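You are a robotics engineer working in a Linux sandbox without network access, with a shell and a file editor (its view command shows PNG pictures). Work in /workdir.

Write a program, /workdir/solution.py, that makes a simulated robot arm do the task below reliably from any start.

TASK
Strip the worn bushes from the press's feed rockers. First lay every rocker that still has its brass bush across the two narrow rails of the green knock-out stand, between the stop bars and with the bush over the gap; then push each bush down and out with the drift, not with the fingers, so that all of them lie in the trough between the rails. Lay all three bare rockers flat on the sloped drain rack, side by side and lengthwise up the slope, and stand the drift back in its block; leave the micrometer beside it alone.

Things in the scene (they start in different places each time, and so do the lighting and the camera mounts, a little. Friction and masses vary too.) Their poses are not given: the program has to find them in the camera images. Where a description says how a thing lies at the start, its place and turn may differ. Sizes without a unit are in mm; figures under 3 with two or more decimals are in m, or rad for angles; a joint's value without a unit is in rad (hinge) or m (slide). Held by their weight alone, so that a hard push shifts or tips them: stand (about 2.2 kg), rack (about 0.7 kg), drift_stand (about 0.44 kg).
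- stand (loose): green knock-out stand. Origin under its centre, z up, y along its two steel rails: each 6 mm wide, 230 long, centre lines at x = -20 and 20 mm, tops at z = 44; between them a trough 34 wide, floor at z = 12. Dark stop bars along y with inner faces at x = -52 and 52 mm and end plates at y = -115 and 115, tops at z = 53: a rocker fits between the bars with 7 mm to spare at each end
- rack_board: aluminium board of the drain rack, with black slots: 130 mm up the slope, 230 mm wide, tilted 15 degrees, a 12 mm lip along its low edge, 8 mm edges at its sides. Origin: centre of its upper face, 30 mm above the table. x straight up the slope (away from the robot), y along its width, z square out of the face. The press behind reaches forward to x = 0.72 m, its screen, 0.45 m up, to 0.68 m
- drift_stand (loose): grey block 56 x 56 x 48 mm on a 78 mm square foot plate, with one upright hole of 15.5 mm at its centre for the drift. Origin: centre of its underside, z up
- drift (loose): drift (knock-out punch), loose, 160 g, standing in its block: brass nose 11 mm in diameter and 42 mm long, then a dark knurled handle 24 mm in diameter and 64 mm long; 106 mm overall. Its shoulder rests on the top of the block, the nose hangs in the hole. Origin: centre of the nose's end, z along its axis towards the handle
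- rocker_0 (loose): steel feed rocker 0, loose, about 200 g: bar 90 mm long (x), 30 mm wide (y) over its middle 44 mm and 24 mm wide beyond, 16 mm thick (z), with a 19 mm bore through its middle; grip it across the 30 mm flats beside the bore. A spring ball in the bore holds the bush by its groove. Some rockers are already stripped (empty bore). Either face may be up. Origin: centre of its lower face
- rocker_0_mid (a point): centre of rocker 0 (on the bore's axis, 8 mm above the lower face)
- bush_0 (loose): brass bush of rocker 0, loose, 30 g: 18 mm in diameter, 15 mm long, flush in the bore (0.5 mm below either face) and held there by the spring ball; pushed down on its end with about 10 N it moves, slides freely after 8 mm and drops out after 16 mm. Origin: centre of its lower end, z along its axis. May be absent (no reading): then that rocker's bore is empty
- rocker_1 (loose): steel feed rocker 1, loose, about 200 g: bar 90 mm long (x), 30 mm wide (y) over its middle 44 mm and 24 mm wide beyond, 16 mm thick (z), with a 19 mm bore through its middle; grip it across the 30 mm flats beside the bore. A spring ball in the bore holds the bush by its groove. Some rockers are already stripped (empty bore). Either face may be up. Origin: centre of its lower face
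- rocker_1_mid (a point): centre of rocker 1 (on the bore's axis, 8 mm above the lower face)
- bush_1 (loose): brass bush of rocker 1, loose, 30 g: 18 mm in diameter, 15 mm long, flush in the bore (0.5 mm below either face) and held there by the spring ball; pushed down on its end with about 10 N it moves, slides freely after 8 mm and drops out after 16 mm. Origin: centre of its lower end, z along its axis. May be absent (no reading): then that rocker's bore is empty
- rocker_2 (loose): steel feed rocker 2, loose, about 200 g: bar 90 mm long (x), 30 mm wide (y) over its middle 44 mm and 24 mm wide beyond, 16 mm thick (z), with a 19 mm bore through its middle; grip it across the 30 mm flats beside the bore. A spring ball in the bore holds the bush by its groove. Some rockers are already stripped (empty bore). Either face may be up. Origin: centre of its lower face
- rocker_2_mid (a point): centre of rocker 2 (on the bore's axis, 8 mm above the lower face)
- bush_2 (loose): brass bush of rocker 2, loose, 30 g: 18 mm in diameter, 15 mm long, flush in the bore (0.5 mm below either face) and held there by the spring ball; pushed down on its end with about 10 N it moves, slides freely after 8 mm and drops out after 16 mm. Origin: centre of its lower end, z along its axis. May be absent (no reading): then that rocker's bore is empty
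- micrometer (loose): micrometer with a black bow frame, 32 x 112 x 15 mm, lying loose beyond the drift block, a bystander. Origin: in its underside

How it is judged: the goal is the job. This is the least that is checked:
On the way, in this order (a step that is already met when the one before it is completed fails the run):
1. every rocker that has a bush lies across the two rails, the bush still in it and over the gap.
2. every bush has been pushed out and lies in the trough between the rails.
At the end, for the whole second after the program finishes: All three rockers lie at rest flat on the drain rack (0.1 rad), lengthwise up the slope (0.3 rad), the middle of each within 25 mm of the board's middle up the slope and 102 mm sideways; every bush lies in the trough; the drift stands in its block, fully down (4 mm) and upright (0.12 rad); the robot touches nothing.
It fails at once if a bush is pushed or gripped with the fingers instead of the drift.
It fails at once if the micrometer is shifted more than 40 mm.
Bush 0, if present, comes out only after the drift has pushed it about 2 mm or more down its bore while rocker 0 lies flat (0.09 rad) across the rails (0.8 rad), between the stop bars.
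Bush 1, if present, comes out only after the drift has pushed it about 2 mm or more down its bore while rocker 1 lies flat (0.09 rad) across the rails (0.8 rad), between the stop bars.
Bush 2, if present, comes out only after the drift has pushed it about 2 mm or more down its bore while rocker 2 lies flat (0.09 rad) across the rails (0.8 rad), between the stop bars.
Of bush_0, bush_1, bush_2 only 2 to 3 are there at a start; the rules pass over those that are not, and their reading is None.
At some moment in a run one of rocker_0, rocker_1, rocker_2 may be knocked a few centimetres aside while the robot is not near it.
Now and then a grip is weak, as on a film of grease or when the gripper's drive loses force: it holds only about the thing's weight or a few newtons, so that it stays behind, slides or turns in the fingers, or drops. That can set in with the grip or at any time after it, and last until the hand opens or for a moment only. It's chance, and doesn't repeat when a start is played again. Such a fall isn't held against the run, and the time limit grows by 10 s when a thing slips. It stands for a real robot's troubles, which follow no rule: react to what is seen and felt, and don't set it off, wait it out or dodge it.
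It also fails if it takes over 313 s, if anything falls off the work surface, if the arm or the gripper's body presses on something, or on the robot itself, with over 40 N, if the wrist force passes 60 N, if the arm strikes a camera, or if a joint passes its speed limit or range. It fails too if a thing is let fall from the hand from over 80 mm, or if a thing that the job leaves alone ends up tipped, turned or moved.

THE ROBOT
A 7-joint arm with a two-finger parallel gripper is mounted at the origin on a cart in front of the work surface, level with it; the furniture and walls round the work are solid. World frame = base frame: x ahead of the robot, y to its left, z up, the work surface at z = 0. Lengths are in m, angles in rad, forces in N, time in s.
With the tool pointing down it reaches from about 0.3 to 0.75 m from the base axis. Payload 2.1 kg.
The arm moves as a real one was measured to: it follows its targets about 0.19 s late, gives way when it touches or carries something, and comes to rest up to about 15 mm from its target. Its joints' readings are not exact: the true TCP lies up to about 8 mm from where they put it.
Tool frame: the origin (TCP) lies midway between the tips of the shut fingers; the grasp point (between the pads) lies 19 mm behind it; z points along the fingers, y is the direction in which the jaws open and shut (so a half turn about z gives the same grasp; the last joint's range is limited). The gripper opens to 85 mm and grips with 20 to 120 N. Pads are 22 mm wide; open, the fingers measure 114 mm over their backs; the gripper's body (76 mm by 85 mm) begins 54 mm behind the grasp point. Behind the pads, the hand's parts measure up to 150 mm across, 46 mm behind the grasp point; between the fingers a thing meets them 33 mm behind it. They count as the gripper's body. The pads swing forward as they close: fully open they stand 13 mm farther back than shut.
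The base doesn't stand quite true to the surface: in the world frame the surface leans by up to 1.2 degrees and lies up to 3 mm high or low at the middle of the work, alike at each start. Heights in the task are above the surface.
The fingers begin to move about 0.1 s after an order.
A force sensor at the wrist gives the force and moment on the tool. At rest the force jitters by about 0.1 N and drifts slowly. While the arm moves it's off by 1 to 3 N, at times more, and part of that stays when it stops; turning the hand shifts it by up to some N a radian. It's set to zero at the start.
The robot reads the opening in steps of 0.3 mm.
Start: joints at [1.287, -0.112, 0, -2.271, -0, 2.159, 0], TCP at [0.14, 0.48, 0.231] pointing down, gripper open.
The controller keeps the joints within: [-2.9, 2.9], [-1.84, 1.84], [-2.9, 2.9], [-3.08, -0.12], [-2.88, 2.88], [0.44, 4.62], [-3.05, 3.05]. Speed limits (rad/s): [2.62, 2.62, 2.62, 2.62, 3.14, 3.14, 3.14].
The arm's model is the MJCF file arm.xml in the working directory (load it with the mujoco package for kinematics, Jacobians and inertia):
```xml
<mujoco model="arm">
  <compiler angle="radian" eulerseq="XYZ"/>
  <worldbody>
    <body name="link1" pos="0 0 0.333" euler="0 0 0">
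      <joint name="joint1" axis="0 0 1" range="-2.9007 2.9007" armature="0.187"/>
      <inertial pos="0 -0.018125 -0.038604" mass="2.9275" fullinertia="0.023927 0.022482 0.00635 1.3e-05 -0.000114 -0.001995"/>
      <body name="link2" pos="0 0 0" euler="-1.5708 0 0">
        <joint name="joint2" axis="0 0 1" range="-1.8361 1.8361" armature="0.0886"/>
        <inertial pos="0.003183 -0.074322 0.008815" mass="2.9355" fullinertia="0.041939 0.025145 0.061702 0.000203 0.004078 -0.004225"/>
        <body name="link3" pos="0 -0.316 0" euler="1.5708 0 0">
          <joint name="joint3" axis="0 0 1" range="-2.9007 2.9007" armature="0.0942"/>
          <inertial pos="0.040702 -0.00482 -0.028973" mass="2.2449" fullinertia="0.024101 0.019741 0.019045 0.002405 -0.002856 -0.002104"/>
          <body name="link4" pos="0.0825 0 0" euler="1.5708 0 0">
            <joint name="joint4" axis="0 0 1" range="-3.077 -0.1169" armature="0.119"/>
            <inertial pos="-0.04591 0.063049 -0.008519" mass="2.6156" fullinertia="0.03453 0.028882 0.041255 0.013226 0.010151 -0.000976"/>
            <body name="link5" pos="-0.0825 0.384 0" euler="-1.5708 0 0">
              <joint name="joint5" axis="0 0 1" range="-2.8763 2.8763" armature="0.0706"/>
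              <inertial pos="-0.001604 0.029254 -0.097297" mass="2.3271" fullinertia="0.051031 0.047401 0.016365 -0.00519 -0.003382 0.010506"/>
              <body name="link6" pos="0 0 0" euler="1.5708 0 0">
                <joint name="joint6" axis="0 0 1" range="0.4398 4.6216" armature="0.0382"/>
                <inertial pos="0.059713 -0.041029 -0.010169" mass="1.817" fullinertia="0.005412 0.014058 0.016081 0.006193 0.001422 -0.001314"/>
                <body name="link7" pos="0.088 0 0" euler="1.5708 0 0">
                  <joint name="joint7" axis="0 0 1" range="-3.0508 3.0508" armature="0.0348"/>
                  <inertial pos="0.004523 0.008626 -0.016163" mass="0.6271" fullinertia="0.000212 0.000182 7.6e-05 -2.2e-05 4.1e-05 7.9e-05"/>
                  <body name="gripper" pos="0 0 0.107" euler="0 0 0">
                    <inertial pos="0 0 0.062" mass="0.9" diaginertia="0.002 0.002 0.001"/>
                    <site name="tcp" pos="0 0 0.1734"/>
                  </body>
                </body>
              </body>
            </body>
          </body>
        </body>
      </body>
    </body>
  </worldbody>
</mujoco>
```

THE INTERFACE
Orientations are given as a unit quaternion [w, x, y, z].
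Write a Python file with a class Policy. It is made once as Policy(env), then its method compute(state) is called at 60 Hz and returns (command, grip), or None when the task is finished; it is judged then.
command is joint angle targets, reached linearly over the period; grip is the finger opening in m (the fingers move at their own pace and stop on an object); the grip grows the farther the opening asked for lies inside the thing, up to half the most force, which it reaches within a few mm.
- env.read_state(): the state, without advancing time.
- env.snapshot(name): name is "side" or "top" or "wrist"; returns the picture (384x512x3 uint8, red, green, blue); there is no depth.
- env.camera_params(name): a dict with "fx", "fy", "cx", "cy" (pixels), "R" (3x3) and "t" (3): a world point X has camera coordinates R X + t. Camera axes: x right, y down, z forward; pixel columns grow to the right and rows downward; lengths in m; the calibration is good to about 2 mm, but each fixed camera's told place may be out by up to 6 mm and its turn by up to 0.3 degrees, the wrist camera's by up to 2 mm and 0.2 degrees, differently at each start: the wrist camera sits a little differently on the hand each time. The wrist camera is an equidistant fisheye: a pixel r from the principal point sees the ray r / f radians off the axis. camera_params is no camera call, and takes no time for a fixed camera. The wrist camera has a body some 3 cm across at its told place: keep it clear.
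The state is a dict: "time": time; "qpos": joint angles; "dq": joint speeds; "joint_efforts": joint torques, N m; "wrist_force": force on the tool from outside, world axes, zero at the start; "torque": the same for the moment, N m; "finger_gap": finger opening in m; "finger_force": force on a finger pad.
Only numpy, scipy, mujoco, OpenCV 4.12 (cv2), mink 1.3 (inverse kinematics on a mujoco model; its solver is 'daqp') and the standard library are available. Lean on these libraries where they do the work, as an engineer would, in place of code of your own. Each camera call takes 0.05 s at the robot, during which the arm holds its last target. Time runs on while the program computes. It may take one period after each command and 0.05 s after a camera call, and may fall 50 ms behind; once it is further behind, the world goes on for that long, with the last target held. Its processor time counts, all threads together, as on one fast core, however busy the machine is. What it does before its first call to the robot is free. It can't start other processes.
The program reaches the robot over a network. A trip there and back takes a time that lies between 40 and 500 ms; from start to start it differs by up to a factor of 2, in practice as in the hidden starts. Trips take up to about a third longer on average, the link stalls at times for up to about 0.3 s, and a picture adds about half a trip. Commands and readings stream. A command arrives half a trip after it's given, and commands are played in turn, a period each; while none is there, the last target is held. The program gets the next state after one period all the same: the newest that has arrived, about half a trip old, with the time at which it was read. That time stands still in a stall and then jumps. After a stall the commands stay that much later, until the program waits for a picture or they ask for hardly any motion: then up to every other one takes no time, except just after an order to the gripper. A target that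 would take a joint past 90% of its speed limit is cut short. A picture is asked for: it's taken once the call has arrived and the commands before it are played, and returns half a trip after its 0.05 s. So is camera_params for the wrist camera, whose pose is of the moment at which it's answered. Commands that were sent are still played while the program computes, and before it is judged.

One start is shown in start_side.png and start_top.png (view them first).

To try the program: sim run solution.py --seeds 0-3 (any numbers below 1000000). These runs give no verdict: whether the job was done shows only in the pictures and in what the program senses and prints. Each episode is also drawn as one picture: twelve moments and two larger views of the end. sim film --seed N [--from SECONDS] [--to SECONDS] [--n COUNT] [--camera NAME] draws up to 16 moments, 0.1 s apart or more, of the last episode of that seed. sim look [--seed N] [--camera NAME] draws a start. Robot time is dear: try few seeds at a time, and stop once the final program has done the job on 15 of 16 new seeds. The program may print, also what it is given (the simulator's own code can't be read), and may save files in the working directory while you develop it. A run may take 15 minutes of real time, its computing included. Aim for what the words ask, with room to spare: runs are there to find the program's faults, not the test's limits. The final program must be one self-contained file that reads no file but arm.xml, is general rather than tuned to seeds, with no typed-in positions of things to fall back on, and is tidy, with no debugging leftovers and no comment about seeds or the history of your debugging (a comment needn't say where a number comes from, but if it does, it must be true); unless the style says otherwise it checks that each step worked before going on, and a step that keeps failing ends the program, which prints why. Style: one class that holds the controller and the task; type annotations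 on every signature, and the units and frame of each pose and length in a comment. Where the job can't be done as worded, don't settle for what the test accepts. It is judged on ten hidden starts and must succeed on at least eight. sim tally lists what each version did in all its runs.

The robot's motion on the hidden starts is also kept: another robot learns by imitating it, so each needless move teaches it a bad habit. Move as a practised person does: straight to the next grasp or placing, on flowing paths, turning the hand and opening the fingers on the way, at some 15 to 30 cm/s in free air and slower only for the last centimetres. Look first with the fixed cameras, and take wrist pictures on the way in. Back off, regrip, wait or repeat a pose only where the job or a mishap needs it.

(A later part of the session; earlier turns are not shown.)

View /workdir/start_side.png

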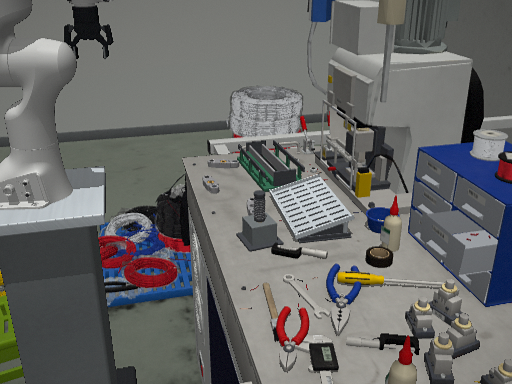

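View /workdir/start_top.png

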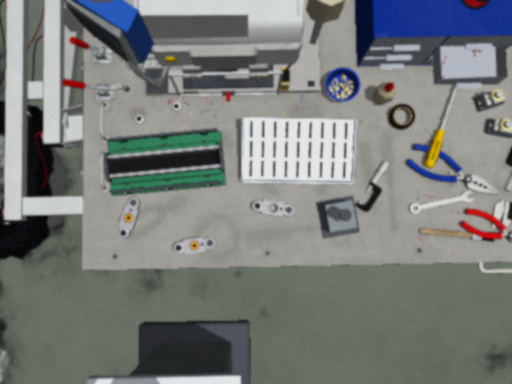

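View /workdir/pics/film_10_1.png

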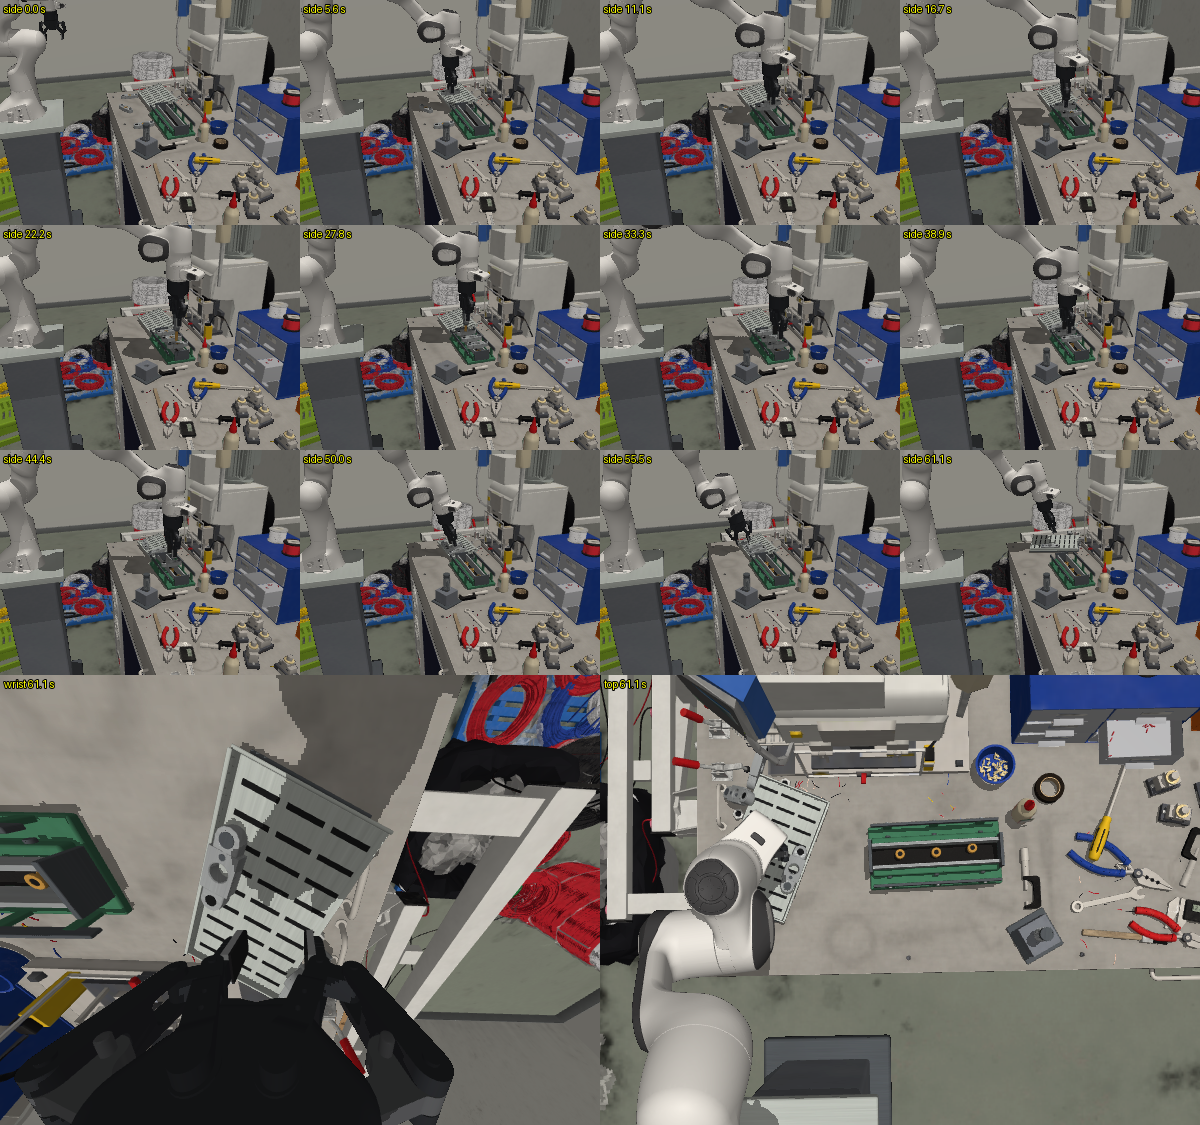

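```bash
cd /workdir; python dev/tr.py 2178 46.8 48.0 3; echo;  python dev/tr.py 2178 24 25.3 3; echo; python dev/tr.py 2178 19.4 20.3 2; echo; python dev/tr.py 1419 20.9 21.5 2;  python dev/tr.py 1419 23.85 24.4 2; python dev/depth.py 2178 | head -8; python dev/fr.py 2178 1419 | grep -v '^ \|trim'
```

```bash
cd /workdir; cat > dev/lag.py <<'E'
import pickle,numpy as np,mujoco,sys
from scipy.signal import lfilter
np.set_printoptions(precision=3,suppress=True,linewidth=170)
m=mujoco.MjModel.from_xml_path('arm.xml'); d=mujoco.MjData(m)
Kq=np.diag([40,30,50,25,35,25,10.]);Dq=np.diag([4,6,5,5,3,2,1.]);Kx=np.diag([400.]*3+[15]*3);Dx=np.diag([37.]*3+[2]*3)
segs=[]
for tag in sys.argv[1:]:
    D=pickle.load(open(f'data/run{tag}.pkl','rb')); L=D['L']; ks=[p['k'] for p in D['P']]+[len(L)]
    C=np.array([x['cmd'] for x in L])
    for a,b in zip(ks[1:-1],ks[2:]):
        T=np.array([x['st']['time'] for x in L[a:b]]); 
        if np.diff(T).max()>0.06 or b-a<60: continue
        Q,V,E=[np.array([x['st'][k] for x in L[a:b]]) for k in('qpos','dq','joint_efforts')]; G=[];J=[]
        for q in Q:
            d.qpos[:]=q;d.qvel[:]=0; mujoco.mj_forward(m,d); G.append(d.qfrc_bias.copy()); j=np.zeros((6,7)); mujoco.mj_jacBody(m,d,j[:3],j[3:],8); J.append(j)
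        k=np.arange(b-a)/60; segs.append((T-np.median(T-k),np.vstack([[C[a-1]]*30,C[a:b]]),Q,V,E-np.array(G),np.array(J)))
print(len(segs))
mv=lambda P,x:np.einsum('nij,nj->ni',P,x)
for tau in [0.001,0.02,0.04,0.06,0.08,0.1]:
    Xs=[];Ys=[];dl=[]
    for T,C,Q,V,Y,J in segs:
        tc=(np.arange(len(C))-30)/60; tf=np.arange(tc[0],tc[-1],.002); Cf=np.array([np.interp(tf,tc,c) for c in C.T]); al=np.exp(-.002/tau); Cf=lfilter([1-al],[1,-al],Cf-Cf[:,:1])+Cf[:,:1]
        Jt=J.transpose(0,2,1); K=Kq+Jt@Kx@J; Dm=Dq+Jt@Dx@J
        def e(s): return np.array([np.interp(T-s,tf,c) for c in Cf]).T-Q
        s=min(np.arange(0,.3,.004),key=lambda s:(mv(K,e(s))-mv(Dm,V)-Y).std(0).sum()); dl.append(s); er=e(s)
        dg=lambda x:x[:,:,None]*np.eye(7); Pl=Jt[:,:,:3]@J[:,:3]; Pr=Jt[:,:,3:]@J[:,3:]
        Xs.append(np.concatenate([mv(Pl,er)[...,None],mv(Pr,er)[...,None],dg(er),-mv(Pl,V)[...,None],-mv(Pr,V)[...,None],-dg(V),dg(np.ones_like(er))],2)); Ys.append(Y)
    X=np.vstack(Xs);Y=np.vstack(Ys); c0=np.r_[400,15,np.diag(Kq),37,2,np.diag(Dq),np.zeros(7)]
    c=np.linalg.lstsq(X.reshape(-1,25),Y.ravel(),rcond=None)[0]
    print(tau,np.median(dl),(X@c0-Y).std(0),(X@c-Y).std(0),'\n   ',c)
E
python dev/lag.py 2178 1419 1199
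```

```text
46.83 [ 551.4 -283.5   96.4] [ 523.2 -194.6   92.2] F [-1.3 -0.5 -2.1] gap 28.4 ask 20 ff 59.9 br 2.1 cpu 0.0
46.88 [ 555.6 -296.8   96.9] [ 527.5 -207.7   92.8] F [-0.5 -0.9 -1.8] gap 28.4 ask 20 ff 59.9 br 2.1 cpu 1.8
46.93 [ 559.7 -309.7   97.4] [ 531.7 -220.8   93.3] F [ 0.5 -1.2 -2.7] gap 28.4 ask 20 ff 59.9 br 2.1 cpu 0.6
46.98 [ 563.3 -321.3   97.8] [ 535.3 -231.8   93.8] F [ 0.1 -0.4 -2.2] gap 28.4 ask 20 ff 59.9 br 2.1 cpu 1.1
47.04 [ 566.1 -330.1   98.1] [ 541.0 -249.3   94.5] F [ 0.5  0.3 -1.8] gap 28.4 ask 20 ff 59.9 br 2.1 cpu 0.9
47.09 [ 567.8 -335.6   98.3] [ 545.3 -262.5   95.1] F [-0.5  0.1 -2.6] gap 28.4 ask 20 ff 59.9 br 2.1 cpu 0.0
47.13 [ 568.6 -338.1   98.4] [ 548.8 -273.5   95.6] F [-0.5  0.2 -3.2] gap 28.4 ask 20 ff 59.9 br 2.1 cpu 0.0
47.19 [ 568.8 -338.8   98.4] [ 553.8 -288.8   96.2] F [-0.2 -0.3 -2.4] gap 28.4 ask 20 ff 59.9 br 2.1 cpu 0.0
47.23 [ 568.8 -338.8   98.5] [ 557.3 -299.7   96.6] F [-0.3 -0.2 -2.9] gap 28.4 ask 20 ff 59.9 br 2.1 cpu 0.0
47.59 [ 568.8 -338.8   98.4] [ 568.9 -334.6   97.6] F [-0.6 -0.3 -2.1] gap 28.4 ask 20 ff 59.9 br 2.1 cpu 0.0
47.63 [ 569.0 -338.8   97.8] [ 569.1 -334.3   97.6] F [-0.4 -0.2 -2.3] gap 28.4 ask 20 ff 59.9 br 2.1 cpu 0.0
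47.69 [ 569.7 -338.9   95.9] [ 569.2 -334.1   97.5] F [-0.3  0.0 -2.2] gap 28.4 ask 20 ff 59.9 br 2.1 cpu 0.0
47.73 [ 570.9 -339.0   92.2] [ 569.2 -334.0   97.5] F [-0.3 -0.2 -2.0] gap 28.4 ask 20 ff 59.9 br 2.1 cpu 0.8
47.79 [ 572.7 -339.2   86.7] [ 569.0 -334.0   96.8] F [-0.8 -0.2 -1.5] gap 28.4 ask 20 ff 59.9 br 2.1 cpu 0.4
47.84 [ 574.9 -339.5   80.0] [ 569.1 -334.1   95.1] F [-0.6  0.0 -0.5] gap 28.4 ask 20 ff 59.9 br 2.1 cpu 1.0
47.88 [ 577.3 -339.8   72.7] [ 569.7 -334.6   92.5] F [-0.8 -0.0 -0.3] gap 28.4 ask 20 ff 59.9 br 2.1 cpu 0.0
47.93 [ 579.7 -340.1   65.5] [ 571.0 -335.3   87.6] F [-0.7  0.3 -1.0] gap 28.4 ask 20 ff 59.9 br 2.1 cpu 0.0
47.99 [ 582.0 -340.3   58.6] [ 573.2 -336.0   79.9] F [-0.6 -0.7 -1.8] gap 28.4 ask 20 ff 59.9 br 2.1 cpu 1.5

24.02 [ 477.5 -362.4  145.2] [ 492.7 -319.3  145.9] F [-0.3 -1.0 -1.5] gap 22.5 ask 14 ff 58.7 br 1.6 cpu 2.0
24.07 [ 472.5 -375.4  145.3] [ 487.8 -332.4  146.2] F [-0.2 -0.5 -2.3] gap 22.5 ask 14 ff 58.7 br 1.6 cpu 2.2
24.12 [ 467.7 -388.2  145.5] [ 482.1 -347.6  146.3] F [ 0.4  0.2 -1.3] gap 22.5 ask 14 ff 58.7 br 1.6 cpu 0.4
24.17 [ 463.3 -399.5  145.6] [ 478.0 -358.4  146.4] F [-0.1  0.4 -1.6] gap 22.5 ask 14 ff 58.7 br 1.6 cpu 0.8
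24.22 [ 460.0 -408.2  145.6] [ 473.2 -371.4  146.4] F [-0.1 -0.2 -0.8] gap 22.5 ask 14 ff 58.7 br 1.6 cpu 0.0
24.24 [ 457.9 -413.7  145.7] [ 470.7 -377.9  146.4] F [-0.5 -0.7 -1.2] gap 22.5 ask 14 ff 58.7 br 1.6 cpu 2.0
24.32 [ 457.0 -416.1  145.7] [ 463.3 -397.9  146.4] F [-0.8 -1.8 -1.2] gap 22.5 ask 14 ff 58.7 br 1.6 cpu 1.2
24.38 [ 456.7 -416.7  145.7] [ 460.0 -407.1  146.3] F [-1.2 -2.9 -1.6] gap 22.5 ask 14 ff 58.7 br 1.6 cpu 0.4
24.42 [ 456.7 -416.8  145.7] [ 458.1 -412.2  146.2] F [-1.7 -2.8 -1.5] gap 22.5 ask 14 ff 58.7 br 1.6 cpu 1.2
24.63 [ 456.7 -416.8  145.7] [ 458.4 -414.0  145.7] F [-0.0 -0.1 -1.4] gap 22.5 ask 14 ff 58.7 br 1.6 cpu 0.0
24.68 [ 456.3 -416.7  145.2] [ 458.5 -413.8  145.7] F [-0.1 -0.4 -1.3] gap 22.5 ask 14 ff 58.7 br 1.6 cpu 1.0
24.73 [ 455.2 -416.5  143.6] [ 458.4 -413.9  145.7] F [-0.3 -0.6 -1.5] gap 22.5 ask 14 ff 58.7 br 1.6 cpu 3.0
24.77 [ 453.1 -416.2  140.6] [ 458.3 -414.0  145.6] F [-0.2 -0.3 -1.3] gap 22.5 ask 14 ff 58.7 br 1.6 cpu 0.0
24.82 [ 450.4 -415.8  136.2] [ 458.1 -414.1  145.4] F [ 0.1 -0.5 -0.9] gap 22.5 ask 14 ff 58.7 br 1.6 cpu 0.5
24.88 [ 447.8 -415.4  131.0] [ 457.2 -414.1  144.4] F [ 0.5 -0.4  0.1] gap 22.5 ask 14 ff 58.7 br 1.6 cpu 0.4
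24.93 [ 446.0 -415.1  125.9] [ 455.5 -414.2  141.9] F [ 0.4 -0.1 -0.5] gap 22.5 ask 14 ff 58.7 br 1.6 cpu 0.4
24.98 [ 445.2 -415.0  121.3] [ 452.8 -413.9  137.8] F [-0.0 -0.0 -0.9] gap 22.5 ask 14 ff 58.7 br 1.6 cpu 0.0
25.02 [ 445.0 -415.0  117.4] [ 449.7 -413.4  132.7] F [-0.8  0.4 -1.9] gap 22.5 ask 14 ff 58.7 br 1.6 cpu 0.0
25.06 [ 445.0 -415.0  113.9] [ 447.9 -413.1  129.2] F [-1.5  0.1 -1.9] gap 22.5 ask 14 ff 58.7 br 1.6 cpu 0.0
25.06 [ 445.0 -415.0  110.4] [ 447.9 -413.1  129.2] F [-1.5  0.1 -1.9] gap 22.5 ask 14 ff 58.7 br 1.6 cpu 0.4
25.06 [ 444.9 -415.1  106.9] [ 447.9 -413.1  129.2] F [-1.5  0.1 -1.9] gap 22.5 ask 14 ff 58.7 br 1.6 cpu 1.6
25.23 [ 444.9 -415.1  103.5] [ 445.8 -413.3  114.8] F [-0.4 -0.1 -2.2] gap 22.5 ask 14 ff 58.7 br 1.6 cpu 0.0
25.27 [ 444.9 -415.1  102.6] [ 446.1 -413.5  112.2] F [-1.0  0.3  6.2] gap 22.5 ask 14 ff 59.8 br 1.6 cpu 1.2

19.42 [607.6 -80.4 124.4] [604.6 -97.2 146.1] F [-0.5 -1.4 -1.4] gap 22.5 ask 14 ff 58.7 br -1.0 cpu 0.0
19.46 [607.6 -80.4 122.6] [605.3 -93.6 143.5] F [-0.1 -0.3 -1.5] gap 22.5 ask 14 ff 58.7 br -1.0 cpu 0.0
19.49 [607.6 -80.4 121.0] [605.9 -90.5 141.2] F [-0.1 -0.1 -1.6] gap 22.5 ask 14 ff 58.7 br -1.0 cpu 0.0
19.52 [607.6 -80.4 119.6] [606.3 -88.4 139.3] F [-0.2  0.1 -1.5] gap 22.5 ask 14 ff 58.7 br -1.0 cpu 0.0
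19.55 [607.6 -80.4 118.2] [606.7 -86.0 136.7] F [-0.1  0.9 -1.8] gap 22.5 ask 14 ff 58.7 br -1.0 cpu 1.3
19.59 [607.6 -80.4 116.9] [607.0 -84.1 133.5] F [-0.4  0.5 -1.5] gap 22.5 ask 14 ff 58.7 br -1.0 cpu 0.9
19.62 [607.6 -80.4 115.6] [607.1 -83.4 131.5] F [-0.4  0.2 -1.2] gap 22.5 ask 14 ff 58.7 br -1.0 cpu 2.6
19.65 [607.6 -80.5 114.3] [607.0 -82.9 128.7] F [ 0.2  0.1 -1.3] gap 22.5 ask 14 ff 58.7 br -1.0 cpu 0.9
19.69 [607.6 -80.5 113.1] [606.6 -82.8 125.2] F [-0.4 -0.8 -1.8] gap 22.5 ask 14 ff 58.7 br -1.0 cpu 0.0
19.71 [607.6 -80.5 111.8] [606.5 -82.8 123.8] F [-0.4 -1.1 -1.6] gap 22.5 ask 14 ff 58.7 br -1.0 cpu 2.3
19.75 [607.6 -80.5 110.5] [606.2 -82.8 120.5] F [-0.4  0.0 -1.8] gap 22.5 ask 14 ff 58.7 br 0.0 cpu 1.2
19.78 [607.7 -80.5 109.2] [606.0 -82.7 118.1] F [-0.8 -0.6  0.0] gap 22.5 ask 14 ff 58.8 br 1.0 cpu 1.4
19.81 [607.7 -80.5 108.1] [605.9 -82.7 116.6] F [-0.4 -0.4 -1.4] gap 22.5 ask 14 ff 58.8 br 1.6 cpu 0.8
19.85 [607.7 -80.5 107.1] [605.9 -82.7 114.5] F [-0.7 -0.5 -1.2] gap 22.5 ask 14 ff 58.8 br 1.6 cpu 0.0
19.89 [607.7 -80.5 106.3] [606.0 -82.7 112.7] F [-0.7 -0.2 -1.7] gap 22.5 ask 14 ff 58.8 br 1.6 cpu 1.6
19.92 [607.7 -80.5 105.7] [606.0 -82.7 111.6] F [-0.6 -0.1 -1.8] gap 22.5 ask 14 ff 58.8 br 1.6 cpu 0.3
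19.95 [607.7 -80.5 105.3] [606.0 -82.7 110.2] F [ 0.1  0.0 -1.9] gap 22.5 ask 14 ff 58.8 br 1.6 cpu 1.0
19.98 [607.7 -80.5 105.1] [606.0 -82.7 108.8] F [-0.3 -0.4 -1.7] gap 22.5 ask 14 ff 58.8 br 1.6 cpu 2.4
20.02 [607.7 -80.5 105.0] [606.0 -82.7 107.1] F [-0.4 -0.2 -1.4] gap 22.5 ask 14 ff 58.8 br 1.6 cpu 2.3
20.05 [607.7 -80.5 105.0] [606.0 -82.7 106.1] F [-0.6 -0.3 -1.8] gap 22.5 ask 14 ff 58.8 br 1.6 cpu 0.5
20.09 [607.7 -80.5 105.0] [606.2 -82.7 104.8] F [-0.7 -0.3 -2.1] gap 22.5 ask 14 ff 58.8 br 1.6 cpu 0.0
20.12 [607.7 -80.5 105.0] [606.4 -82.7 104.0] F [-0.5 -0.3 -2.2] gap 22.5 ask 14 ff 58.8 br 1.6 cpu 0.0
20.15 [607.7 -80.5 105.2] [606.7 -82.8 103.7] F [-0.3 -0.4 -2.2] gap 22.5 ask 14 ff 58.8 br 1.6 cpu 0.0
20.18 [607.7 -80.5 105.7] [607.0 -82.8 103.5] F [-0.6 -0.2 -2.0] gap 22.5 ask 14 ff 58.8 br 1.6 cpu 0.0
20.22 [607.7 -80.5 106.8] [607.2 -82.9 103.6] F [-0.6 -0.1 -1.8] gap 22.5 ask 14 ff 58.7 br 1.6 cpu 2.7
20.26 [607.7 -80.5 108.7] [607.6 -82.9 103.7] F [-0.3 -0.3 -1.6] gap 22.5 ask 14 ff 58.7 br 1.6 cpu 2.2
20.29 [607.6 -80.5 111.5] [607.7 -82.9 103.8] F [-0.6 -0.4 -1.7] gap 22.5 ask 14 ff 58.7 br 1.6 cpu 7.0

20.91 [ 453.9 -412.7   69.1] [ 454.2 -412.6   71.4] F [ 0.0  0.6 -0.2] gap 24.1 ask 14 ff 1.0 br 0.0 cpu 1.1
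20.93 [ 453.9 -412.7   69.1] [ 454.3 -412.7   71.5] F [-1.1  1.5  0.1] gap 22.8 ask 14 ff 59.3 br 0.5 cpu 6.1
20.98 [ 453.9 -412.7   69.2] [ 454.5 -413.0   71.6] F [ 0.4  0.2 -0.8] gap 22.5 ask 14 ff 58.7 br 1.5 cpu 1.7
21.00 [ 453.9 -412.7   69.8] [ 454.6 -413.1   71.5] F [-0.4  1.4  2.1] gap 22.5 ask 14 ff 59.3 br 1.6 cpu 0.0
21.05 [ 453.9 -412.7   71.1] [ 454.6 -413.1   71.6] F [-0.0  1.0  1.3] gap 22.5 ask 14 ff 59.0 br 1.6 cpu 0.0
21.08 [ 453.9 -412.7   73.7] [ 454.6 -413.1   71.6] F [-0.2  1.0  0.7] gap 22.5 ask 14 ff 59.0 br 1.6 cpu 0.0
21.10 [ 453.9 -412.7   77.8] [ 454.6 -413.1   71.6] F [-0.2  1.1  0.9] gap 22.5 ask 14 ff 59.0 br 1.6 cpu 0.9
21.14 [ 453.9 -412.7   83.3] [ 454.7 -413.2   71.6] F [-0.4  1.1 -0.5] gap 22.5 ask 14 ff 59.1 br 1.6 cpu 2.5
21.17 [ 453.9 -412.7   90.2] [ 454.8 -413.3   71.7] F [-0.6  1.3 -1.6] gap 22.5 ask 14 ff 58.9 br 1.6 cpu 0.0
21.20 [ 453.9 -412.7   98.2] [ 454.8 -413.3   72.1] F [-0.1  1.1 -2.6] gap 23.6 ask 14 ff 18.9 br 1.6 cpu 2.0
21.25 [ 454.1 -412.7  106.6] [ 454.9 -413.4   74.4] F [-0.3  0.9 -2.2] gap 23.9 ask 14 ff 2.2 br 1.6 cpu 2.0
21.27 [ 454.6 -412.6  114.9] [ 454.9 -413.5   76.8] F [-0.3  1.3 -2.8] gap 23.6 ask 14 ff 2.3 br 1.6 cpu 0.0
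21.31 [ 456.0 -412.3  122.5] [ 455.0 -413.6   81.7] F [ 0.6  1.7 -2.5] gap 23.6 ask 14 ff 2.1 br 1.6 cpu 0.0
21.35 [ 458.7 -411.7  129.0] [ 455.0 -413.6   90.0] F [ 0.4  1.8 -2.2] gap 23.6 ask 14 ff 1.9 br 1.6 cpu 2.5
21.38 [ 462.8 -410.9  134.2] [ 455.0 -413.6   98.2] F [ 0.5  1.0 -1.2] gap 23.6 ask 14 ff 2.7 br 1.6 cpu 0.0
21.41 [ 468.5 -409.7  138.0] [ 455.1 -413.7  104.9] F [ 0.5  1.3 -0.9] gap 23.6 ask 14 ff 3.0 br 1.6 cpu 0.0
21.43 [ 475.5 -408.2  140.5] [ 455.2 -413.8  111.8] F [-0.2  0.8  0.5] gap 23.6 ask 14 ff 3.1 br 1.6 cpu 2.2
21.48 [ 483.6 -406.5  142.1] [ 456.2 -413.9  122.8] F [-1.0  0.4  1.6] gap 19.6 ask 14 ff 0.0 br 1.6 cpu 0.0
23.87 [ 454.6 -412.9   69.5] [ 455.6 -412.8   71.2] F [-0.1  1.1  3.3] gap 22.8 ask 14 ff 59.0 br 1.5 cpu 0.7
23.91 [ 454.6 -412.9   70.1] [ 455.7 -412.8   71.2] F [ 0.1  1.1  2.0] gap 22.8 ask 14 ff 58.9 br 1.6 cpu 0.0
23.93 [ 454.6 -412.9   71.4] [ 455.7 -412.8   71.2] F [-0.2  1.1  1.2] gap 22.8 ask 14 ff 58.9 br 1.6 cpu 1.7
23.97 [ 454.6 -412.9   74.0] [ 455.7 -412.8   71.2] F [-0.1  1.3  2.0] gap 22.8 ask 14 ff 58.9 br 1.6 cpu 0.0
24.00 [ 454.6 -412.9   78.0] [ 455.7 -412.8   71.2] F [-0.1  1.1  2.0] gap 22.8 ask 14 ff 58.9 br 1.6 cpu 1.6
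24.03 [ 454.6 -412.9   83.6] [ 455.7 -412.8   71.2] F [-0.1  0.8  1.1] gap 22.8 ask 14 ff 58.8 br 1.6 cpu 1.7
24.06 [ 454.6 -412.9   90.5] [ 455.7 -412.9   71.3] F [ 0.2  0.7 -1.2] gap 22.8 ask 14 ff 58.6 br 1.6 cpu 0.0
24.10 [ 454.6 -412.9   98.4] [ 455.9 -413.0   72.0] F [ 0.6  0.6 -2.7] gap 23.3 ask 14 ff 18.9 br 1.6 cpu 1.8
24.14 [ 454.7 -412.8  106.8] [ 455.9 -413.0   74.1] F [ 0.6  0.8 -2.6] gap 23.6 ask 14 ff 5.8 br 1.6 cpu 0.4
24.17 [ 455.3 -412.7  115.0] [ 455.8 -413.0   76.6] F [ 0.4  1.3 -3.2] gap 23.6 ask 14 ff 4.4 br 1.6 cpu 2.3
24.20 [ 456.7 -412.4  122.6] [ 455.8 -413.0   81.4] F [ 0.3  0.9 -3.2] gap 23.6 ask 14 ff 3.8 br 1.6 cpu 0.5
24.22 [ 459.3 -411.9  129.0] [ 455.8 -413.0   84.5] F [ 0.3  1.2 -2.9] gap 23.6 ask 14 ff 3.5 br 1.6 cpu 0.0
24.27 [ 463.4 -411.0  134.2] [ 455.9 -413.1   98.0] F [-0.2  0.7 -1.5] gap 23.6 ask 14 ff 2.3 br 1.6 cpu 1.0
24.30 [ 469.1 -409.8  137.9] [ 456.0 -413.2  104.8] F [ 0.0  0.9 -0.7] gap 23.6 ask 14 ff 1.7 br 1.6 cpu 0.0
24.33 [ 476.2 -408.3  140.4] [ 456.3 -413.3  114.0] F [-0.5  1.0 -0.0] gap 23.6 ask 14 ff 1.6 br 1.6 cpu 0.4
24.38 [ 484.3 -406.6  142.0] [ 457.6 -413.2  124.9] F [-1.2  0.2  1.6] gap 18.6 ask 14 ff 0.0 br 1.6 cpu 0.0
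2178 0 [ 0.705 -0.139 -0.068  0.009  0.067] 0.123 601 -0.0
2178 1 [ 0.986  0.232 -1.113 -0.001  0.015] 0.272 821 -34.2
2178 3 [ 0.693 -0.076  0.845 -0.023  0.033] 0.138 639 20.1
2178 4 [ 0.411 -0.119 -0.411  0.004 -0.052] 0.031 215 0.3
2178 5 [ 0.735 -0.025  0.133  0.02   0.202] 0.077 776 2.5
2178 6 [ 0.327 -0.039 -0.004 -0.    -2.017] 0.031 665 -0.0
1419 0 [ 0.717 -0.007 -0.022 -0.002  0.009] 0.131 472 0.0
1419 1 [ 1.033  0.254 -1.209  0.002  0.017] 0.262 881 -38.8
1419 3 [ 0.676 -0.022  0.854 -0.018  0.043] 0.129 696 20.4
1419 4 [ 0.902 -0.088  0.057 -0.011 -0.03 ] 0.03 156 0.5
1419 5 [ 0.723 -0.003  0.11   0.012  0.307] 0.085 882 2.5
1419 6 [ 0.328  0.    -0.003  0.002 -0.622] 0.027 529 -0.0
```

```text
Traceback (most recent call last):
  File "/workdir/dev/lag.py", line 12, in <module>
    if np.diff(T).max()>0.06 or b-a<60: continue
       ~~~~~~~~~~~~~~^^
ValueError: zero-size array to reduction operation maximum which has no identity
```

```bash
cd /workdir; sed -i 's/len(ed)==74/len(ed)==66/' dev/depth.py; python dev/depth.py 1419 | awk '$2<33' ; sed -i 's/if np.diff(T).max()>0.06 or b-a<60/if b-a<60 or np.diff(T).max()>0.06/' dev/lag.py; python dev/lag.py 2178 1419 1199; python dev/tr.py 1419 28.95 29.3 1;  python dev/tr.py 1419 31.1 31.4 1; M=2 python dev/pics.py 1419 1,2,4,6,10,11 5 190,130,296,290
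```

View /workdir/m.png

```text
1 3.1 at [495.7   8.1  11.3] in hand [  6.   -8.4 -68.6] bush dz -0.8 0.86
2 6.5 at [ 595.6 -218.2   99.3] in hand [-2.5 -0.7  3.7] bush dz -3.3 0.56
3 9.0 at [ 494.9 -316.9   12.1] in hand [  7.4  -9.2 -71.6] bush dz -0.6 0.84
4 11.6 at [ 610.8 -227.4   52.6] in hand [  4.6  63.9 -46.6] bush dz -3.9 0.7
4 11.6 at [ 605.5 -292.   101.9] in hand [-1.5 -0.7  2.6] bush dz -2.9 0.55
5 14.1 at [ 493.2 -141.9   11.7] in hand [  8.7  -3.7 -71.1] bush dz -0.6 0.83
6 17.3 at [ 612.3 -227.4   52.6] in hand [  4.7 130.5 -46.3] bush dz -3.6 0.8
6 17.3 at [ 610.7 -295.5   53.2] in hand [  2.7  62.4 -45.8] bush dz -3.3 0.63
6 17.3 at [ 606.4 -358.6  102.4] in hand [-2.  -0.7  3.3] bush dz -3.4 0.5
10 28.2 at [ 612.6 -228.5   51.9] in hand [  2.4 150.  -99. ] bush dz -3.8 0.87
10 28.2 at [ 610.8 -296.9   53.3] in hand [  0.1  81.6 -97.8] bush dz -3.4 0.7
10 28.2 at [ 612.6 -359.9   53.9] in hand [  1.3  18.6 -97.3] bush dz -4.9 0.71
11 30.4 at [ 611.8 -359.3   54.3] in hand [ -0.7 -42.  -95.6] bush dz 1.0 0.25
11 30.4 at [ 611.8 -228.3   52.8] in hand [  0.1  89.1 -96.7] bush dz -4.4 0.83
11 30.4 at [ 610.  -296.4   53.8] in hand [ -2.1  20.9 -96. ] bush dz -4.2 0.71
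12 32.5 at [ 610.8 -358.5   54.9] in hand [  -3.  -109.8  -95. ] bush dz -8.2 0.33
12 32.5 at [ 609.1 -295.7   54.3] in hand [ -4.4 -47.  -95.3] bush dz -2.2 0.36
12 32.5 at [ 610.6 -227.5   53.8] in hand [ -2.5  21.2 -95.5] bush dz -4.0 0.69
0
28.95 [ 613.4 -357.9  114.7] [ 611.3 -357.7  123.4] F [-0.3  1.2 -1.1] gap 22.8 ask 14 ff 58.7 br -1.0 cpu 1.7
28.98 [ 613.4 -357.9  114.1] [ 611.1 -357.6  120.9] F [-0.4  1.2 -0.5] gap 22.8 ask 14 ff 58.7 br -1.0 cpu 1.9
28.99 [ 613.4 -357.9  113.4] [ 611.0 -357.6  120.4] F [-0.4  1.2 -0.4] gap 22.8 ask 14 ff 58.7 br -1.0 cpu 0.0
28.99 [ 613.4 -357.9  112.7] [ 611.0 -357.6  120.4] F [-0.4  1.2 -0.4] gap 22.8 ask 14 ff 58.7 br -1.0 cpu 2.0
29.01 [ 613.4 -357.9  112.1] [ 610.9 -357.6  119.2] F [-0.1  1.2 -0.7] gap 22.8 ask 14 ff 58.7 br -1.0 cpu 0.5
29.05 [ 613.4 -357.9  111.4] [ 610.9 -357.6  116.8] F [ 0.3  1.0 -0.9] gap 22.8 ask 14 ff 58.7 br -0.5 cpu 0.4
29.07 [ 613.4 -357.9  110.7] [ 610.9 -357.6  115.8] F [ 0.3  1.2 -1.4] gap 22.8 ask 14 ff 58.7 br 0.0 cpu 1.7
29.07 [ 613.4 -357.9  110.1] [ 610.9 -357.6  115.4] F [ 0.4  1.1 -1.4] gap 22.8 ask 14 ff 58.7 br 0.5 cpu 2.4
29.09 [ 613.4 -357.9  109.4] [ 610.9 -357.6  114.5] F [ 0.3  1.0 -1.4] gap 22.8 ask 14 ff 58.7 br 1.0 cpu 1.0
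29.11 [ 613.4 -357.9  108.8] [ 610.9 -357.5  113.7] F [ 0.4  1.1 -1.4] gap 22.8 ask 14 ff 58.7 br 1.5 cpu 2.3
29.12 [ 613.4 -357.9  108.2] [ 610.8 -357.5  112.8] F [ 0.2  1.2 -1.8] gap 22.8 ask 14 ff 58.7 br 1.6 cpu 2.3
29.12 [ 613.4 -357.9  107.7] [ 610.8 -357.5  112.8] F [ 0.2  1.2 -1.8] gap 22.8 ask 14 ff 58.7 br 1.6 cpu 0.6
29.14 [ 613.4 -357.9  107.2] [ 610.8 -357.5  112.0] F [ 0.3  1.2 -1.5] gap 22.8 ask 14 ff 58.7 br 1.6 cpu 1.4
29.18 [ 613.4 -357.9  106.8] [ 610.8 -357.5  109.9] F [ 0.2  0.8 -1.3] gap 22.8 ask 14 ff 58.7 br 1.6 cpu 0.4
29.19 [ 613.4 -357.9  106.4] [ 610.8 -357.5  109.5] F [-0.2  0.7 -1.4] gap 22.8 ask 14 ff 58.7 br 1.6 cpu 0.0
29.22 [ 613.4 -357.9  106.0] [ 610.8 -357.5  108.3] F [-0.2  0.7 -1.8] gap 22.8 ask 14 ff 58.7 br 1.6 cpu 1.9
29.23 [ 613.4 -357.9  105.8] [ 610.8 -357.5  107.5] F [-0.1  0.7 -1.8] gap 22.8 ask 14 ff 58.7 br 1.6 cpu 1.0
29.24 [ 613.4 -357.9  105.5] [ 610.8 -357.5  107.1] F [ 0.3  0.4 -2.1] gap 22.8 ask 14 ff 58.7 br 1.6 cpu 2.6
29.26 [ 613.4 -357.9  105.4] [ 610.8 -357.5  106.4] F [-0.1  0.4 -2.1] gap 22.8 ask 14 ff 58.7 br 1.6 cpu 2.1
29.27 [ 613.4 -357.9  105.2] [ 610.8 -357.5  105.6] F [-0.1  0.2 -1.9] gap 22.8 ask 14 ff 58.7 br 1.6 cpu 0.7
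29.29 [ 613.4 -357.9  105.2] [ 610.8 -357.5  104.9] F [ 0.2  0.3 -1.9] gap 22.8 ask 14 ff 58.7 br 1.6 cpu 0.0
31.11 [ 610.8 -294.3  114.5] [ 608.4 -294.7  118.2] F [ 0.4  0.9 -1.6] gap 22.8 ask 14 ff 58.7 br -1.0 cpu 0.0
31.12 [ 610.8 -294.3  113.8] [ 608.3 -294.7  117.3] F [ 0.4  0.6 -1.0] gap 22.8 ask 14 ff 58.7 br -1.0 cpu 0.0
31.13 [ 610.8 -294.3  113.2] [ 608.3 -294.7  116.8] F [ 0.6  0.8 -1.1] gap 22.8 ask 14 ff 58.7 br -1.0 cpu 0.0
31.14 [ 610.8 -294.3  112.5] [ 608.4 -294.7  116.4] F [ 0.3  0.8 -0.9] gap 22.8 ask 14 ff 58.7 br -1.0 cpu 0.0
31.17 [ 610.8 -294.3  111.9] [ 608.3 -294.7  115.1] F [ 0.3  0.7 -1.4] gap 22.8 ask 14 ff 58.7 br -1.0 cpu 0.8
31.18 [ 610.8 -294.3  111.2] [ 608.3 -294.7  114.3] F [ 0.3  0.5 -1.1] gap 22.8 ask 14 ff 58.7 br -1.0 cpu 1.1
31.21 [ 610.8 -294.3  110.6] [ 608.3 -294.7  113.1] F [ 0.2  0.7 -1.4] gap 22.8 ask 14 ff 58.7 br -0.5 cpu 0.0
31.23 [ 610.8 -294.3  110.0] [ 608.3 -294.7  112.4] F [ 0.3  0.6 -1.3] gap 22.8 ask 14 ff 58.7 br 0.0 cpu 0.0
31.24 [ 610.8 -294.3  109.3] [ 608.3 -294.7  111.6] F [ 0.3  0.4 -1.5] gap 22.8 ask 14 ff 58.7 br 0.5 cpu 2.4
31.24 [ 610.8 -294.3  108.7] [ 608.3 -294.7  111.6] F [ 0.3  0.4 -1.5] gap 22.8 ask 14 ff 58.7 br 1.0 cpu 0.0
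31.25 [ 610.8 -294.3  108.1] [ 608.3 -294.7  111.2] F [ 0.5  0.4 -1.2] gap 22.8 ask 14 ff 58.7 br 1.5 cpu 0.8
31.27 [ 610.8 -294.3  107.6] [ 608.3 -294.7  110.4] F [ 0.2  0.5 -1.5] gap 22.8 ask 14 ff 58.7 br 1.6 cpu 0.8
31.30 [ 610.8 -294.3  107.0] [ 608.3 -294.6  108.9] F [ 0.1  0.7 -1.3] gap 22.8 ask 14 ff 58.7 br 1.6 cpu 0.5
31.32 [ 610.7 -294.3  106.6] [ 608.3 -294.6  108.1] F [ 0.1  0.5 -1.3] gap 22.8 ask 14 ff 58.7 br 1.6 cpu 0.0
31.34 [ 610.7 -294.3  106.1] [ 608.2 -294.6  107.0] F [ 0.2  0.7 -1.3] gap 22.8 ask 14 ff 58.7 br 1.6 cpu 0.0
31.36 [ 610.7 -294.3  105.8] [ 608.2 -294.6  106.3] F [-0.0  0.5 -1.4] gap 22.8 ask 14 ff 58.7 br 1.6 cpu 0.6
31.38 [ 610.7 -294.3  105.4] [ 608.3 -294.6  105.6] F [-0.3  0.8 -1.7] gap 22.8 ask 14 ff 58.7 br 1.6 cpu 0.7
31.38 [ 610.7 -294.3  105.2] [ 608.3 -294.7  105.3] F [-0.2  0.6 -1.8] gap 22.8 ask 14 ff 58.7 br 1.6 cpu 0.0
31.39 [ 610.7 -294.3  105.0] [ 608.3 -294.7  104.9] F [-0.1  0.6 -1.9] gap 22.8 ask 14 ff 58.7 br 1.6 cpu 0.0
Traceback (most recent call last):
  File "/workdir/dev/lag.py", line 28, in <module>
    X=np.vstack(Xs);Y=np.vstack(Ys); c0=np.r_[400,15,np.diag(Kq),37,2,np.diag(Dq),np.zeros(7)]
ValueError: need at least one array to concatenate
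```

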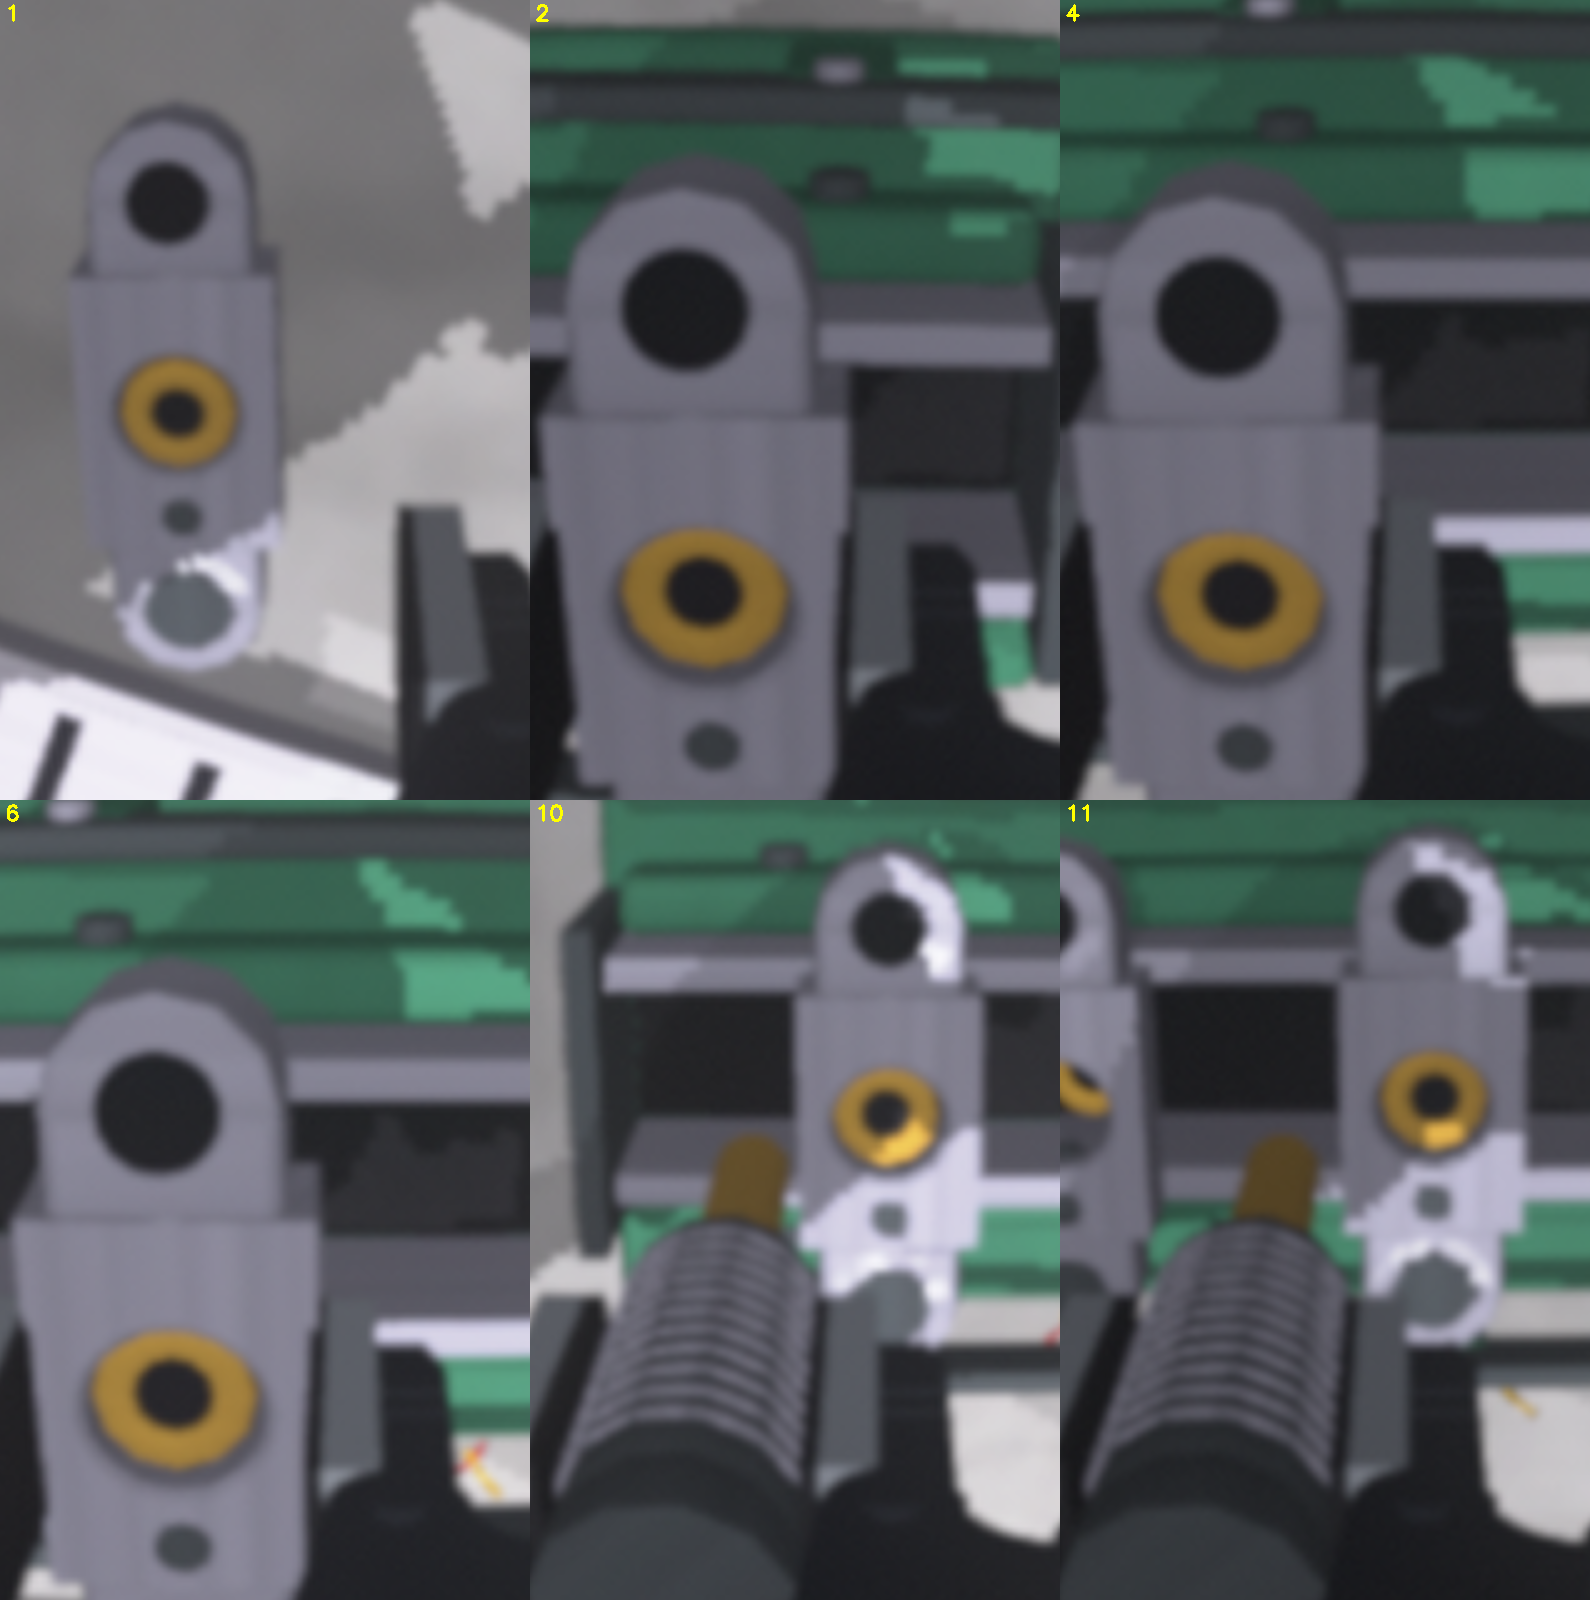

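```bash
cd /workdir; sed -i 's/for a,b in zip(ks\[1:-1\],ks\[2:\]):/for a,b in zip(ks[1:-1],ks[2:]):\n        b=min(b,a+100)/; s/np.diff(T).max()>0.06/np.diff(T).max()>0.11/' dev/lag.py; python dev/lag.py 2178 1419 1199 1068
```

```text
0
Traceback (most recent call last):
  File "/workdir/dev/lag.py", line 29, in <module>
    X=np.vstack(Xs);Y=np.vstack(Ys); c0=np.r_[400,15,np.diag(Kq),37,2,np.diag(Dq),np.zeros(7)]
ValueError: need at least one array to concatenate
```

```bash
cd /workdir; sed -i 's/b=min(b,a+100)/a+=1; b=min(b,a+100)/' dev/lag.py; python dev/lag.py 2178 1419 1199 1068
```

```text
56
0.001 0.176 [0.194 0.505 0.151 0.273 0.067 0.108 0.046] [0.191 0.499 0.142 0.262 0.068 0.108 0.047] 
    [379.581  16.026  38.319  32.819  51.042  25.106  34.777  24.144   9.798  32.41    2.228   4.214   6.828  -4.025   5.028   3.061   1.839   0.994   0.249   0.255   0.212
   0.084   0.006  -0.006   0.07 ]
0.02 0.16 [0.197 0.514 0.157 0.274 0.067 0.108 0.046] [0.194 0.505 0.144 0.263 0.068 0.108 0.047] 
    [386.021  16.177  37.953  33.94   51.343  25.081  34.829  24.508   9.817  32.314   2.247   4.175   7.057  -2.385   4.971   2.973   1.855   0.983   0.252   0.297   0.216
   0.066   0.006  -0.014   0.071]
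0.04 0.14 [0.212 0.558 0.17  0.3   0.071 0.111 0.047] [0.203 0.527 0.15  0.273 0.073 0.111 0.051] 
    [386.48   16.862  37.698  35.459  51.922  24.526  34.805  24.66    9.725  30.75    2.448   4.308   7.249   0.146   4.68    2.849   1.797   0.925   0.251   0.321   0.218
   0.066   0.007  -0.025   0.072]
0.06 0.124 [0.251 0.662 0.199 0.363 0.081 0.125 0.051] [0.23  0.58  0.167 0.302 0.081 0.124 0.056] 
    [382.902  17.489  37.469  37.136  52.225  23.913  34.817  24.659   9.659  27.898   2.553   4.332   7.334   1.897   4.263   2.625   1.665   0.864   0.25    0.332   0.218
   0.074   0.008  -0.031   0.073]
0.08 0.108 [0.302 0.804 0.235 0.449 0.094 0.144 0.058] [0.264 0.648 0.189 0.34  0.093 0.14  0.063] 
    [375.637  17.977  37.425  38.271  52.317  23.259  34.862  24.473   9.613  24.456   2.656   4.394   7.215   4.975   3.816   2.42    1.472   0.808   0.247   0.327   0.215
   0.09    0.009  -0.034   0.074]
0.1 0.096 [0.359 0.966 0.275 0.542 0.109 0.163 0.065] [0.298 0.722 0.209 0.379 0.105 0.158 0.071] 
    [365.488  17.923  37.273  39.691  52.266  22.233  35.055  24.253   9.688  21.054   2.766   4.231   6.991   5.723   3.29    2.131   1.236   0.698   0.239   0.317   0.209
   0.116   0.01   -0.029   0.075]
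```

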